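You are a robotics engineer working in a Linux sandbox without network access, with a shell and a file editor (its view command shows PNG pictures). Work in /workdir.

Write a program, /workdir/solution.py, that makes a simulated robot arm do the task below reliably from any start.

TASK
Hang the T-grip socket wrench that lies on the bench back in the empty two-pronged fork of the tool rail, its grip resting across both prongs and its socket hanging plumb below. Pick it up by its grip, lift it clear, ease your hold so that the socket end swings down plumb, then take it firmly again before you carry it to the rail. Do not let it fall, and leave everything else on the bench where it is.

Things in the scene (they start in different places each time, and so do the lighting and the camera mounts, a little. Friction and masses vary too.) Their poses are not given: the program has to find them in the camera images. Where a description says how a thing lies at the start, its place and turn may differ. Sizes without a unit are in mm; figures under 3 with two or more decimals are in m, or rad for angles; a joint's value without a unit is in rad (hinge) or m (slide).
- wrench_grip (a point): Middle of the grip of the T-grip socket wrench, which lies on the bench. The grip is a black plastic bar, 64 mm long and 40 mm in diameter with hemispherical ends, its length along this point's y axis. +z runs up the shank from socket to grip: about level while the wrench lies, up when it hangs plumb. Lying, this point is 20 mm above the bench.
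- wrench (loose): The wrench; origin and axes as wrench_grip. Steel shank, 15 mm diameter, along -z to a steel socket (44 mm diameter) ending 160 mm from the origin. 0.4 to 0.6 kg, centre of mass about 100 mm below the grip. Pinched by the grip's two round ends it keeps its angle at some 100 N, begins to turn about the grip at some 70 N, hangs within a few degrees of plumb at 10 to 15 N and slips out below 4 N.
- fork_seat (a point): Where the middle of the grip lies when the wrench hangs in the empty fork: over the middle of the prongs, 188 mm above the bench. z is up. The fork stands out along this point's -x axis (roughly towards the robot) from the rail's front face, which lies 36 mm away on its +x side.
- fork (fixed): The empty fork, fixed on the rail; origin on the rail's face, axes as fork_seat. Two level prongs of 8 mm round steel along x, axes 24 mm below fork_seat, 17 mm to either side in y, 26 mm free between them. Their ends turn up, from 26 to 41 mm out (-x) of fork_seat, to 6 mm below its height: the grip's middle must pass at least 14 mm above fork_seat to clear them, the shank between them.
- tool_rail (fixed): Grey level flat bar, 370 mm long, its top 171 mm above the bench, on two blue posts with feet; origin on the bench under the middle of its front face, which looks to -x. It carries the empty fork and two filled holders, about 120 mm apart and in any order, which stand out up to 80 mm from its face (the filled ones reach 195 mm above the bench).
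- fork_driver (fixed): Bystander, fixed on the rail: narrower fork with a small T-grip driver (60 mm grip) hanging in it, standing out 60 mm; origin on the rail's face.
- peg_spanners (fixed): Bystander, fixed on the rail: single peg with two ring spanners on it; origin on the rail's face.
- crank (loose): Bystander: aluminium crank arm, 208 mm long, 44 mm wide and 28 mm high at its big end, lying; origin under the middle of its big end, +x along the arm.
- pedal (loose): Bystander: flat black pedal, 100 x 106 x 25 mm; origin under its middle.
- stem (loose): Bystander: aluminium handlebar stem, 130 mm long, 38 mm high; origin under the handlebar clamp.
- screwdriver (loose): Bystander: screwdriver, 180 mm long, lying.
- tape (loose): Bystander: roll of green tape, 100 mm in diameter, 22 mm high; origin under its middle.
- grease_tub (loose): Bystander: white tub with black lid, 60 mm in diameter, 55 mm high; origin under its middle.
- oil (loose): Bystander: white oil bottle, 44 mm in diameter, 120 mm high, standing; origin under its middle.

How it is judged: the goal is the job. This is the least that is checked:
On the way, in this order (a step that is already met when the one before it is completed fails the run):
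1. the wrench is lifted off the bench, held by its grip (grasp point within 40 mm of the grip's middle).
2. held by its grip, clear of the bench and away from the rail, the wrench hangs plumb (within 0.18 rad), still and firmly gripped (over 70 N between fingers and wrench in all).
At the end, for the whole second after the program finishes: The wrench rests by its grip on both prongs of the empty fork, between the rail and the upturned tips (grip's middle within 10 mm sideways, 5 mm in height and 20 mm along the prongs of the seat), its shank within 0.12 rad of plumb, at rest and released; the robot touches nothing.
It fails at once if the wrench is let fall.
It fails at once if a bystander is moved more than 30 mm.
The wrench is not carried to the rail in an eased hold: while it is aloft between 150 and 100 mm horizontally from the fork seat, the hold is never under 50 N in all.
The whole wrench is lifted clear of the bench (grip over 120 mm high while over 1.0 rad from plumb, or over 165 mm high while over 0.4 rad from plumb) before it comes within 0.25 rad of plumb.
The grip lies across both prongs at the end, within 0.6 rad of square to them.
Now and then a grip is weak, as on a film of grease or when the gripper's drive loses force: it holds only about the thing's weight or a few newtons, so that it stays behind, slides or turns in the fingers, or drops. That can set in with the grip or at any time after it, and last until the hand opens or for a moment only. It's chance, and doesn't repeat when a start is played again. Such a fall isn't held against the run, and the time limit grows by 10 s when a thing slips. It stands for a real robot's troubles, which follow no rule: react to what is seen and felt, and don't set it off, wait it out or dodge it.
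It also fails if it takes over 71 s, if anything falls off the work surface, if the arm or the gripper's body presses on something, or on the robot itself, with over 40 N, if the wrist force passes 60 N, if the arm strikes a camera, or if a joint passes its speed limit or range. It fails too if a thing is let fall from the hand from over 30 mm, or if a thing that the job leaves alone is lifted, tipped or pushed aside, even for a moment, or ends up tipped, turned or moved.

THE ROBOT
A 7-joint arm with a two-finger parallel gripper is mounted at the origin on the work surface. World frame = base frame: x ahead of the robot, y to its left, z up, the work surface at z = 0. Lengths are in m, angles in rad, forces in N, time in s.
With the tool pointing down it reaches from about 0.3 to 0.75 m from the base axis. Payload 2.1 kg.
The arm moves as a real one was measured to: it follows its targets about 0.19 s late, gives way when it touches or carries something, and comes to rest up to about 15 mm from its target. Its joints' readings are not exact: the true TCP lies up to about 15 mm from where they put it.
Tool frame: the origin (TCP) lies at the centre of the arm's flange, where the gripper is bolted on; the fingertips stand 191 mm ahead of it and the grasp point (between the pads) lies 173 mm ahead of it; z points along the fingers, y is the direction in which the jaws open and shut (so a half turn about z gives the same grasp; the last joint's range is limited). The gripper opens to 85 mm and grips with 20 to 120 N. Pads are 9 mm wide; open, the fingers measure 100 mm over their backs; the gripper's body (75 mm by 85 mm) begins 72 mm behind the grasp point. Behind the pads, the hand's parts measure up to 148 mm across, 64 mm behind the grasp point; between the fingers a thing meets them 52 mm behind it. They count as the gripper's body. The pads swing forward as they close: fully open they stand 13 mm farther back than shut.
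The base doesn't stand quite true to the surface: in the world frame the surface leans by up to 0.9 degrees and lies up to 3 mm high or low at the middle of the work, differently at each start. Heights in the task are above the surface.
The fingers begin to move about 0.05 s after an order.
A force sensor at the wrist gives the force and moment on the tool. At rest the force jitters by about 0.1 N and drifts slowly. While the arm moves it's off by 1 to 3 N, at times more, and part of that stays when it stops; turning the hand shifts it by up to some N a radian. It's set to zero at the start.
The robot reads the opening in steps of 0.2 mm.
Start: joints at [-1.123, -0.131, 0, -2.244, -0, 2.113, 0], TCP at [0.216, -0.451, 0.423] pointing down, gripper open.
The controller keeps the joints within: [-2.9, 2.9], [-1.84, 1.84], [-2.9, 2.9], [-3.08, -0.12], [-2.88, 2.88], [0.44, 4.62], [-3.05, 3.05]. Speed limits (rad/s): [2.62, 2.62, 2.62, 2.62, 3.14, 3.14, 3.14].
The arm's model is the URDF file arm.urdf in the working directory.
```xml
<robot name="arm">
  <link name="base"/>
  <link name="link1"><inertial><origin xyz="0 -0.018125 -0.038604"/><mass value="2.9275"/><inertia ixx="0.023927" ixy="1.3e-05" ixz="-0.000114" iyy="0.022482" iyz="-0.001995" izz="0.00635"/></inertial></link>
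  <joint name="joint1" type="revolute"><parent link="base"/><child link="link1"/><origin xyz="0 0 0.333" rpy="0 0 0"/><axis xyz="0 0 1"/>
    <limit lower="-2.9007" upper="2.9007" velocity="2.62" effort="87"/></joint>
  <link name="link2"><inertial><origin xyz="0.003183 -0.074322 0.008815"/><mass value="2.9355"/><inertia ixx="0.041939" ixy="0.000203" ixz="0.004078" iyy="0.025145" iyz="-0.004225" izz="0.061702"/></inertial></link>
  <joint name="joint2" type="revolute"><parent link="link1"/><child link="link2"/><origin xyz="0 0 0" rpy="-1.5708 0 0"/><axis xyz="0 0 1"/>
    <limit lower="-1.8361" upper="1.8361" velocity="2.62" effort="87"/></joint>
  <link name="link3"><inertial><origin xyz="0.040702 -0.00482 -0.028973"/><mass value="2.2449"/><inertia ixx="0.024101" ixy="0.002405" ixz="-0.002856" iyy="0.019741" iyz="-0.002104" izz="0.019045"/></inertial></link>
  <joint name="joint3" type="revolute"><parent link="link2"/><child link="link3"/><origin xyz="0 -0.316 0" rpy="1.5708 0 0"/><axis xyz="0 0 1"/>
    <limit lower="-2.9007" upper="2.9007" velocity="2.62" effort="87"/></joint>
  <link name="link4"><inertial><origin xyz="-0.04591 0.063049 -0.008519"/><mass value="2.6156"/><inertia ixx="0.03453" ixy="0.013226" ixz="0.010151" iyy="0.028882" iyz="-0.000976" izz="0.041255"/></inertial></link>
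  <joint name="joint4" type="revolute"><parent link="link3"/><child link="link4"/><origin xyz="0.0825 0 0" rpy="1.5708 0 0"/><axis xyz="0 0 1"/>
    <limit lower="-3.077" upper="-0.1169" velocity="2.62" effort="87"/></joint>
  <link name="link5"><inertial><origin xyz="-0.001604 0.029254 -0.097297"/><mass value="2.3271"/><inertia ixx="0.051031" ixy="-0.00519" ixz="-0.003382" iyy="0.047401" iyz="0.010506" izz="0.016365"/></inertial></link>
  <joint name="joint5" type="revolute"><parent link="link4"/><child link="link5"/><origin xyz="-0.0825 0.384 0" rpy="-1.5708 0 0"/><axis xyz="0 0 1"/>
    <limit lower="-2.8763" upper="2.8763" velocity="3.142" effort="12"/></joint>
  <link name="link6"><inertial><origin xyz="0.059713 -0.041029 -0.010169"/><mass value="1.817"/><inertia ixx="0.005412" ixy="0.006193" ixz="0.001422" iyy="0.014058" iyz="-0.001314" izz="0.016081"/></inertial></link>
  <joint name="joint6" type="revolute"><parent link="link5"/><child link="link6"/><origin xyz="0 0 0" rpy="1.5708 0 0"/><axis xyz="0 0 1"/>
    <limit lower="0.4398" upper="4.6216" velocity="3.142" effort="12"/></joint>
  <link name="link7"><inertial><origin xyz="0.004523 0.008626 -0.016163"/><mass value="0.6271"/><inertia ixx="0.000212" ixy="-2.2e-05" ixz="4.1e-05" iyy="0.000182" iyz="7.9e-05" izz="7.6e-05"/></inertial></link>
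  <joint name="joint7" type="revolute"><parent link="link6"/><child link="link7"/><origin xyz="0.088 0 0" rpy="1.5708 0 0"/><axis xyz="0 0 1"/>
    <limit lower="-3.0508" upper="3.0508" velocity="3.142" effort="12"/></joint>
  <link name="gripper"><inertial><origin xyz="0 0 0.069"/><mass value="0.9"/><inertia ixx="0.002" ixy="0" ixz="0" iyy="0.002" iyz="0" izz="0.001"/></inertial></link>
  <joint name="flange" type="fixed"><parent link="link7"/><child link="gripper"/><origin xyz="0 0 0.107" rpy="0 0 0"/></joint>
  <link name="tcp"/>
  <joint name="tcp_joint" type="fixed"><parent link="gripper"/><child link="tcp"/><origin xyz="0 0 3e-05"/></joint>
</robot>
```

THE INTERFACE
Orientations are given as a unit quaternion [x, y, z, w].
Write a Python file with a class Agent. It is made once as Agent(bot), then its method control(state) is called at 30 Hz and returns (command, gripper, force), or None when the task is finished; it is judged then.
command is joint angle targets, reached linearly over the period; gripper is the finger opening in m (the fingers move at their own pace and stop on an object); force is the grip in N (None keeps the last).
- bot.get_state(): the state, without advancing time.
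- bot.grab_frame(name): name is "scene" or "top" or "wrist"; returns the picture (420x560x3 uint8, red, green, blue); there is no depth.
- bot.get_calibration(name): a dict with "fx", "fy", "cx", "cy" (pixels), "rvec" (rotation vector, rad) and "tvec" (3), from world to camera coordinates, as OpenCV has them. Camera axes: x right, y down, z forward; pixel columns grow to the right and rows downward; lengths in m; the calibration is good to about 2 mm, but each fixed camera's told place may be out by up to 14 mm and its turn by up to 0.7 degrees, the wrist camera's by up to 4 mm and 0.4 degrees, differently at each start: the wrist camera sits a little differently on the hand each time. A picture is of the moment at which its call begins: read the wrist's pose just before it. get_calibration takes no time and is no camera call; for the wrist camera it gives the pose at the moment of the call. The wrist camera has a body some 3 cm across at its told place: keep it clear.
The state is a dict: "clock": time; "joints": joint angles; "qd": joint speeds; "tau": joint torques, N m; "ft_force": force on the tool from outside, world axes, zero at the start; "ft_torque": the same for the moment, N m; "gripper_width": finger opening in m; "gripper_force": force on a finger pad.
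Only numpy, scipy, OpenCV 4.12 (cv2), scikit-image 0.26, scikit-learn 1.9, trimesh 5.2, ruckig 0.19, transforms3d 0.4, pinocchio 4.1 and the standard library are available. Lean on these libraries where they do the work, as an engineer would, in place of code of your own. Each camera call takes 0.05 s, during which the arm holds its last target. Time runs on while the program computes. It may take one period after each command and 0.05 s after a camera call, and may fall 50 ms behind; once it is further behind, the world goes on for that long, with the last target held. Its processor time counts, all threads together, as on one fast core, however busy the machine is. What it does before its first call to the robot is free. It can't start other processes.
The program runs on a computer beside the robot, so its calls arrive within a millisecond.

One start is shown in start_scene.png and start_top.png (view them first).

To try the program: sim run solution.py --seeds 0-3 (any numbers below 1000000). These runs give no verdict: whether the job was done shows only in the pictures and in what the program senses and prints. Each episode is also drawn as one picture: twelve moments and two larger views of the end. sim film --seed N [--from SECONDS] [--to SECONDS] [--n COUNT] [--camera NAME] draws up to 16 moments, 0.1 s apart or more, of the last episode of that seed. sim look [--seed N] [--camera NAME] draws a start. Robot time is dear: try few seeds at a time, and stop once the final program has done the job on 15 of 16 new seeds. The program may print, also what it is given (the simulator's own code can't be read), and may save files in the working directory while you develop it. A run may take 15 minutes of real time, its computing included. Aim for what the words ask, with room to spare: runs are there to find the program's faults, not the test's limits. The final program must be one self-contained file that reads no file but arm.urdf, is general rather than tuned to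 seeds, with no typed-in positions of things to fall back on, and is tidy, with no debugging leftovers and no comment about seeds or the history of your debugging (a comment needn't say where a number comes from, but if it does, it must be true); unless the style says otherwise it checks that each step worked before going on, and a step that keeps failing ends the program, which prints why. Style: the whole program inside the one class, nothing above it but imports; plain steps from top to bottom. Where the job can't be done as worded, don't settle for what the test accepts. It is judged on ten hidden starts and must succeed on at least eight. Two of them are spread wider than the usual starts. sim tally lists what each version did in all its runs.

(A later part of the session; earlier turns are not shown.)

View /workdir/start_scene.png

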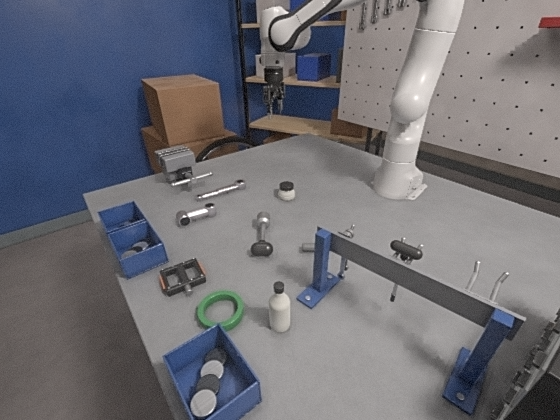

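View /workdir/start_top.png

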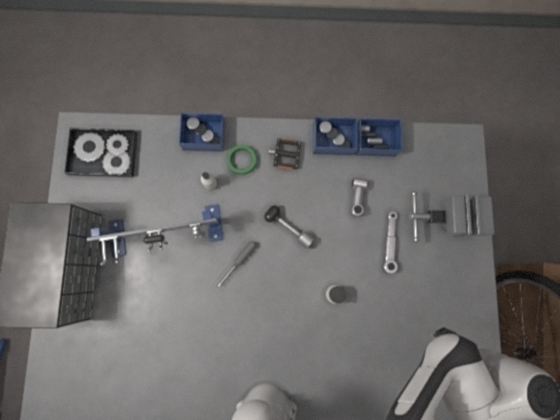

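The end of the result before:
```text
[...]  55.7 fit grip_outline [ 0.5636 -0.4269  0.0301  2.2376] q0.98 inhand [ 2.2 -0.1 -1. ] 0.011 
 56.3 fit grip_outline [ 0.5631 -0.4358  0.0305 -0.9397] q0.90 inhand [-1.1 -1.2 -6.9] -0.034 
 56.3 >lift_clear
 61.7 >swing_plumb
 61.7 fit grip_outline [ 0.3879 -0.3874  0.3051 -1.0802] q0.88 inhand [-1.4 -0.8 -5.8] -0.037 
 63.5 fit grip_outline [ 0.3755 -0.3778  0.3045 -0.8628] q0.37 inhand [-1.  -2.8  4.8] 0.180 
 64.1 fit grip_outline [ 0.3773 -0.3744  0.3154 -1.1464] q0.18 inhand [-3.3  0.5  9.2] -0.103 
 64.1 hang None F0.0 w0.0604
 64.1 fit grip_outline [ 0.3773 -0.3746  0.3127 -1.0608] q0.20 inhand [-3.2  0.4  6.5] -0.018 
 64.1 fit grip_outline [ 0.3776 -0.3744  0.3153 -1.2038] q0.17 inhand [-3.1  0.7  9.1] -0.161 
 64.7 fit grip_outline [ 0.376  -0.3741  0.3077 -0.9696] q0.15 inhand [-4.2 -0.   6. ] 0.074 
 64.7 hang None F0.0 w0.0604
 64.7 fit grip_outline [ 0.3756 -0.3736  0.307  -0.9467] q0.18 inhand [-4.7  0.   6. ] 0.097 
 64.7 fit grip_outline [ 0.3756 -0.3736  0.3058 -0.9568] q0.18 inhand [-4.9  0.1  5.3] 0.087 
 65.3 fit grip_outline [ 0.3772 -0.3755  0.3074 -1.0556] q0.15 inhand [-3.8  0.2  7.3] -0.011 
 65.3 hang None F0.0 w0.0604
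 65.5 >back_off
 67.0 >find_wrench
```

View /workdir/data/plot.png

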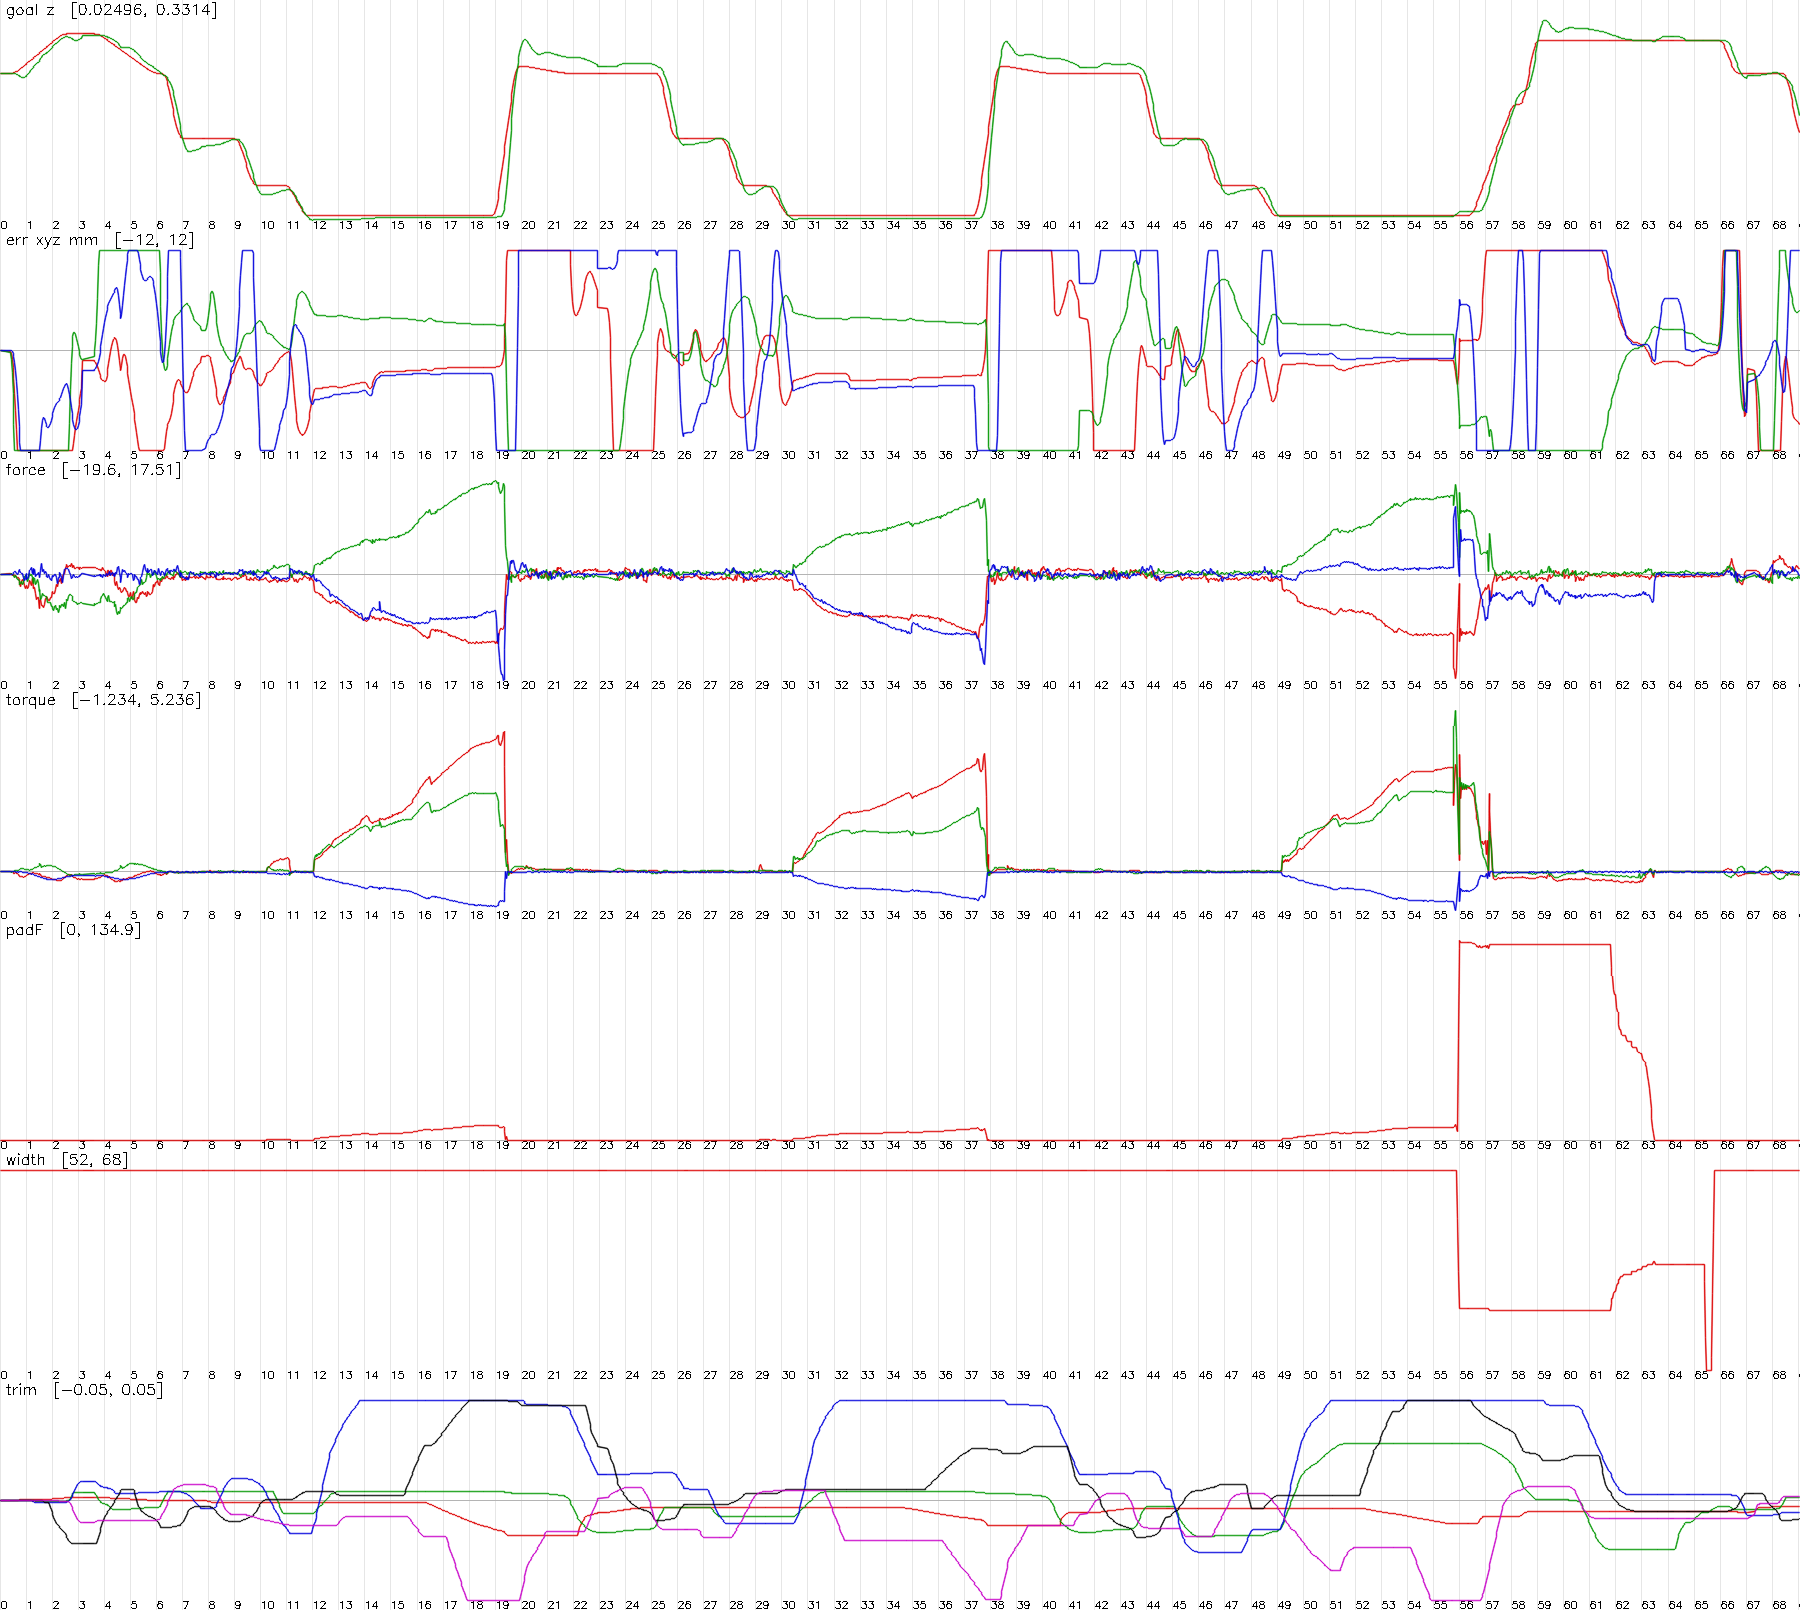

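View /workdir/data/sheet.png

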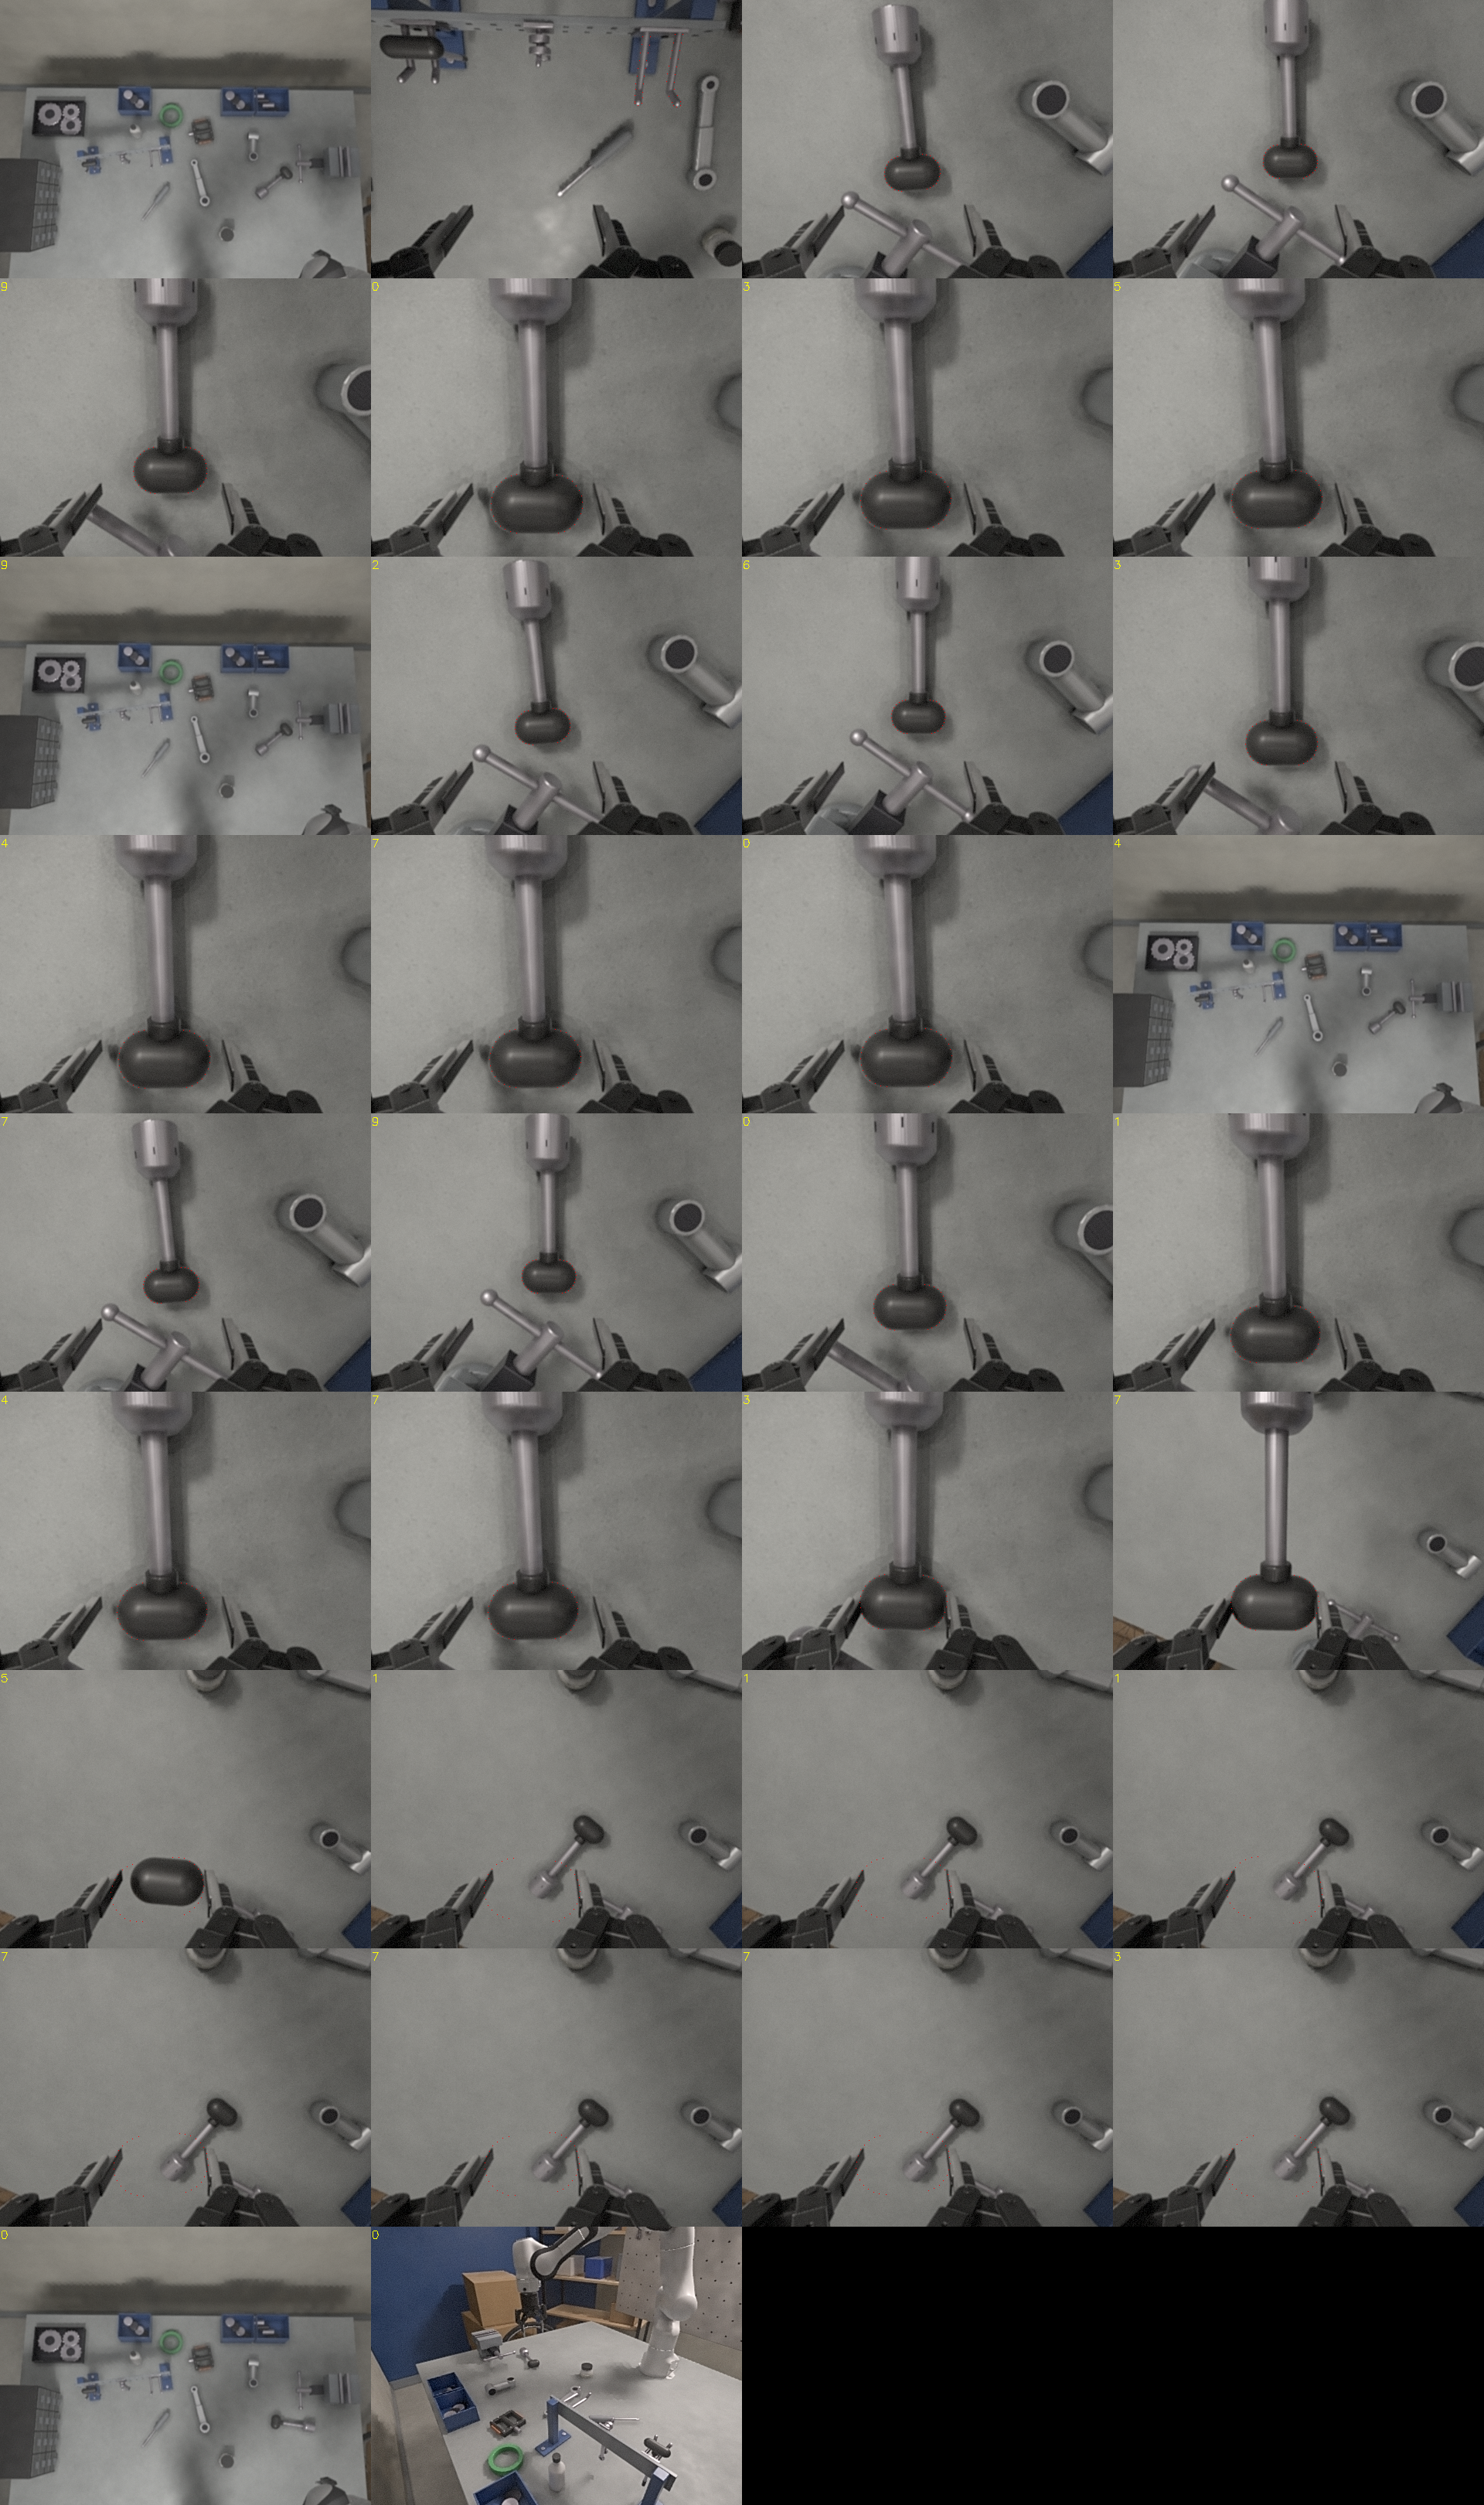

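```bash
cd /workdir; python - <<'E'
import pickle,glob,cv2,numpy as np
np.set_printoptions(precision=4,suppress=True)
log,sh,n=pickle.load(open(sorted(glob.glob('data/r_*'))[-1],'rb'))
k=1920/1484
def px(i,x,y): return np.array([x*k-(i%4)*480+30,y*k-(i//4)*360])
def tri(i,a,j,b):
    X=cv2.triangulatePoints(sh[i][1].matrix,sh[j][1].matrix,px(i,*a),px(j,*b))[:,0];return X[:3]/X[3]
print('ball near',tri(3,(1229,183),23,(1331,1604)),tri(2,(849,200),23,(1331,1604)),'far',tri(3,(1342,261),23,(1396,1638)),'hub',tri(3,(1293,214),23,(1365,1618)))
for l in log:
    if 9.9<l['clock']<12.6 and round(l['clock']*30)%4==0: print('%.2f'%l['clock'],l['hand'],l['ft_force'].round(1),l['ft_torque'].round(2),l['gripper_force'])
for l in log:
    if 61.5<l['clock']<63.6: print('%.2f'%l['clock'],l['ft_force'].round(1),l['ft_torque'].round(2),round(l['gripper_force'],1),round(l['gripper_width'],4),round(l['w'],4))
E
sim film --seed 6 --from 61.5 --to 64 --n 16 --camera wrist
```

```text
ball near [ 0.5259 -0.4761  0.0755] [ 0.5261 -0.4766  0.0745] far [ 0.6827 -0.4821  0.0669] hub [ 0.6003 -0.47    0.0695]
10.01 [ 0.5586 -0.4258  0.0649 -0.9027] [-1.   0.4 -0.6] [ 0.01  0.01 -0.01] 0.0
10.14 [ 0.5592 -0.4265  0.0634 -0.9022] [-0.7  0.3  0.6] [ 0.    0.01 -0.01] 0.0
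10.28 [ 0.5602 -0.4273  0.0638 -0.9018] [-1.2  0.9  0.2] [ 0.13  0.14 -0.04] 0.25935125537216663
10.41 [ 0.5604 -0.4275  0.0642 -0.9018] [-1.4  1.1 -0.6] [ 0.26  0.09 -0.06] 0.3818200249224901
10.54 [ 0.5609 -0.4279  0.0658 -0.9018] [-0.9  1.6 -0.8] [ 0.32  0.06 -0.06] 0.46788317151367664
10.68 [ 0.5615 -0.4284  0.0679 -0.9018] [-1.1  1.3 -0.7] [ 0.37  0.06 -0.07] 0.5357350409030914
10.81 [ 0.562  -0.4287  0.0695 -0.9018] [-1.2  1.5 -1. ] [ 0.41  0.05 -0.07] 0.568391215056181
11.06 [ 0.5626 -0.4292  0.0715 -0.9016] [-1.1  1.8 -0.8] [ 0.44  0.04 -0.07] 0.6009547412395477
11.19 [ 0.5615 -0.4283  0.0703 -0.9001] [-0.1 -0.5  0.8] [-0.04 -0.04 -0.  ] 0.0
11.32 [ 0.5561 -0.4243  0.0625 -0.8982] [-1.   0.4  0.5] [-0.    0.04  0.  ] 0.0
11.46 [ 0.5534 -0.4222  0.0525 -0.8963] [-1.1  0.6  0.7] [ 0.01  0.02 -0.01] 0.0
11.59 [ 0.5526 -0.4216  0.0426 -0.8942] [-0.9 -0.2  0.4] [-0.01  0.02 -0.01] 0.0
11.72 [ 0.553  -0.4219  0.0337 -0.892 ] [-0.4  0.5  0.1] [ 0.    0.01 -0.01] 0.0
11.86 [ 0.5546 -0.4228  0.0271 -0.8897] [-0.7  0.   0. ] [-0.01  0.02 -0.01] 0.0
11.99 [ 0.557  -0.4238  0.025  -0.8882] [-1.1 -0.  -0.2] [ 0.01  0.02 -0.02] 0.0
12.12 [ 0.5582 -0.4243  0.0256 -0.8877] [-3.3  1.9 -0.8] [ 0.42  0.51 -0.15] 1.156977340579033
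12.26 [ 0.5582 -0.4243  0.0256 -0.8877] [-3.5  1.9 -1.2] [ 0.46  0.56 -0.17] 1.2854181602597237
12.39 [ 0.5583 -0.4244  0.0257 -0.8877] [-4.3  2.4 -2. ] [ 0.61  0.71 -0.22] 1.632431298494339
12.53 [ 0.5583 -0.4244  0.0258 -0.8877] [-4.8  2.9 -2.6] [ 0.7   0.83 -0.25] 1.8724293261766434
61.53 [-0.2  0.4 -4.1] [-0.25 -0.11 -0.  ] 132.0 0.0567 0.0
61.57 [-0.2  0.4 -3.9] [-0.26 -0.09 -0.  ] 132.0 0.0567 0.0
61.60 [-0.2  0.3 -3.8] [-0.27 -0.11 -0.  ] 132.0 0.0567 0.0
61.63 [-0.2  0.4 -4. ] [-0.29 -0.12 -0.  ] 132.0 0.0567 0.0
61.67 [ 0.   0.1 -4. ] [-0.29 -0.11  0.  ] 132.0 0.0567 0.0
61.70 [ 0.1  0.3 -3.7] [-0.29 -0.12 -0.02] 132.0 0.0567 0.0573
61.78 [-0.1  0.3 -3.5] [-0.28 -0.1   0.  ] 132.0 0.0567 0.0573
61.82 [-0.3  0.1 -3.7] [-0.26 -0.09 -0.  ] 116.3 0.0573 0.0573
61.85 [-0.3  0.1 -3.7] [-0.28 -0.11  0.01] 110.7 0.0577 0.0579
61.88 [-0.3  0.  -3.8] [-0.29 -0.13 -0.  ] 110.3 0.0577 0.0579
61.92 [-0.1  0.3 -3.6] [-0.31 -0.12  0.01] 101.5 0.0581 0.0579
61.95 [-0.5  0.2 -3.8] [-0.31 -0.13 -0.  ] 98.4 0.0583 0.0585
61.98 [-0.1  0.3 -3.8] [-0.3  -0.13 -0.01] 98.2 0.0583 0.0585
62.02 [-0.3  0.2 -3.6] [-0.3  -0.12 -0.  ] 89.5 0.0587 0.0585
62.05 [-0.5  0.1 -3.9] [-0.29 -0.13 -0.01] 86.4 0.0589 0.0591
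62.08 [-0.2  0.1 -3.9] [-0.32 -0.14  0.  ] 86.2 0.0589 0.0591
62.12 [ 0.1 -0.1 -4. ] [-0.31 -0.14 -0.  ] 77.6 0.0593 0.0591
62.15 [-0.2  0.  -3.9] [-0.31 -0.14 -0.01] 74.5 0.0593 0.0593
62.18 [-0.1 -0.1 -4.1] [-0.36 -0.13  0.01] 74.4 0.0595 0.0593
62.22 [-0.2  0.  -4. ] [-0.35 -0.12  0.  ] 71.4 0.0595 0.0593
62.25 [ 0.1  0.1 -4.2] [-0.34 -0.15 -0.01] 70.4 0.0595 0.0593
62.28 [-0.3  0.1 -4.2] [-0.33 -0.15 -0.01] 70.3 0.0597 0.0593
62.32 [-0.2  0.5 -4.2] [-0.33 -0.16 -0.01] 70.4 0.0597 0.0593
62.35 [-0.   0.2 -3.9] [-0.32 -0.15 -0.01] 70.4 0.0597 0.0595
62.38 [-0.2  0.4 -3.9] [-0.32 -0.15 -0.  ] 70.4 0.0597 0.0595
62.42 [-0.4  0.  -4. ] [-0.32 -0.13 -0.  ] 67.5 0.0597 0.0595
62.45 [-0.4  0.4 -3.8] [-0.31 -0.14  0.  ] 66.5 0.0597 0.0595
62.48 [-0.4  0.2 -3.9] [-0.32 -0.15 -0.01] 66.5 0.0597 0.0595
62.52 [-0.2  0.2 -4. ] [-0.33 -0.17 -0.  ] 66.5 0.0597 0.0595
62.55 [-0.4  0.4 -4.1] [-0.35 -0.17 -0.01] 66.5 0.0597 0.0597
62.58 [-0.3  0.3 -3.9] [-0.34 -0.17 -0.01] 66.5 0.0597 0.0597
62.62 [-0.2  0.5 -3.9] [-0.31 -0.16 -0.01] 63.6 0.0599 0.0597
62.65 [-0.2  0.3 -3.9] [-0.32 -0.15 -0.  ] 62.6 0.0599 0.0597
62.68 [-0.1  0.3 -4. ] [-0.31 -0.15 -0.  ] 62.6 0.0599 0.0597
62.72 [-0.1  0.3 -3.9] [-0.34 -0.17 -0.01] 62.6 0.0599 0.0597
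62.75 [-0.3  0.1 -4.1] [-0.34 -0.18  0.  ] 62.6 0.0599 0.0599
62.78 [-0.4  0.3 -3.8] [-0.36 -0.18 -0.  ] 62.6 0.0599 0.0599
62.82 [-0.1  0.  -3.9] [-0.33 -0.17  0.  ] 59.8 0.0601 0.0599
62.85 [-0.1  0.3 -3.7] [-0.31 -0.17 -0.01] 58.8 0.0601 0.0599
62.88 [-0.1  0.2 -3.8] [-0.32 -0.16  0.  ] 58.7 0.0601 0.0599
62.92 [-0.5  0.2 -3.5] [-0.34 -0.05  0.05] 58.7 0.0601 0.0599
62.95 [-0.2  0.3 -3.9] [-0.29 -0.21 -0.03] 58.5 0.0601 0.0601
62.98 [-0.2  0.3 -3.8] [-0.32 -0.17 -0.02] 58.3 0.0601 0.0601
63.02 [-0.4  0.2 -3.5] [-0.31 -0.12 -0.01] 55.2 0.0603 0.0601
63.05 [-0.5  0.3 -3.3] [-0.22 -0.05 -0.02] 53.9 0.0603 0.0601
63.08 [-0.4  0.5 -3.7] [-0.22 -0.11 -0.04] 53.2 0.0603 0.0601
63.12 [-0.6  0.4 -3.3] [-0.19 -0.06  0.02] 52.2 0.0603 0.0601
63.15 [-0.4  0.8 -3.7] [-0.11 -0.07 -0.01] 50.8 0.0603 0.0603
63.18 [-0.5  0.6 -3.8] [-0.1   0.01  0.02] 48.9 0.0603 0.0603
63.22 [-0.4  0.8 -3.8] [-0.05 -0.03 -0.  ] 43.8 0.0604 0.0603
63.25 [-0.6  1.1 -3.7] [ 0.03  0.02 -0.03] 39.6 0.0604 0.0603
63.28 [-1.   0.7 -3.8] [0.02 0.09 0.01] 34.4 0.0604 0.0603
63.32 [-0.6  1.  -4.5] [0.06 0.09 0.01] 27.9 0.0604 0.0603
63.35 [-0.7  0.9 -4.7] [0.05 0.07 0.01] 21.0 0.0604 0.0605
63.38 [-0.1  0.5 -4.9] [-0.02  0.02  0.  ] 14.5 0.0604 0.0605
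63.42 [-0.2  0.  -5.1] [-0.09 -0.05 -0.01] 8.1 0.0604 0.0605
63.45 [ 0.1 -0.3 -4.8] [-0.17 -0.08 -0.  ] 4.2 0.0606 0.0605
63.48 [-0.4  0.4 -1.3] [0.06 0.04 0.  ] 0.2 0.0606 0.0605
63.52 [-0.5  0.3 -0.6] [0.04 0.02 0.  ] 0.0 0.0604 0.0605
63.55 [-0.4  0.2  0.1] [-0.02 -0.01 -0.01] 0.0 0.0604 0.0605
picture: /workdir/pics/part_1_6.png
```

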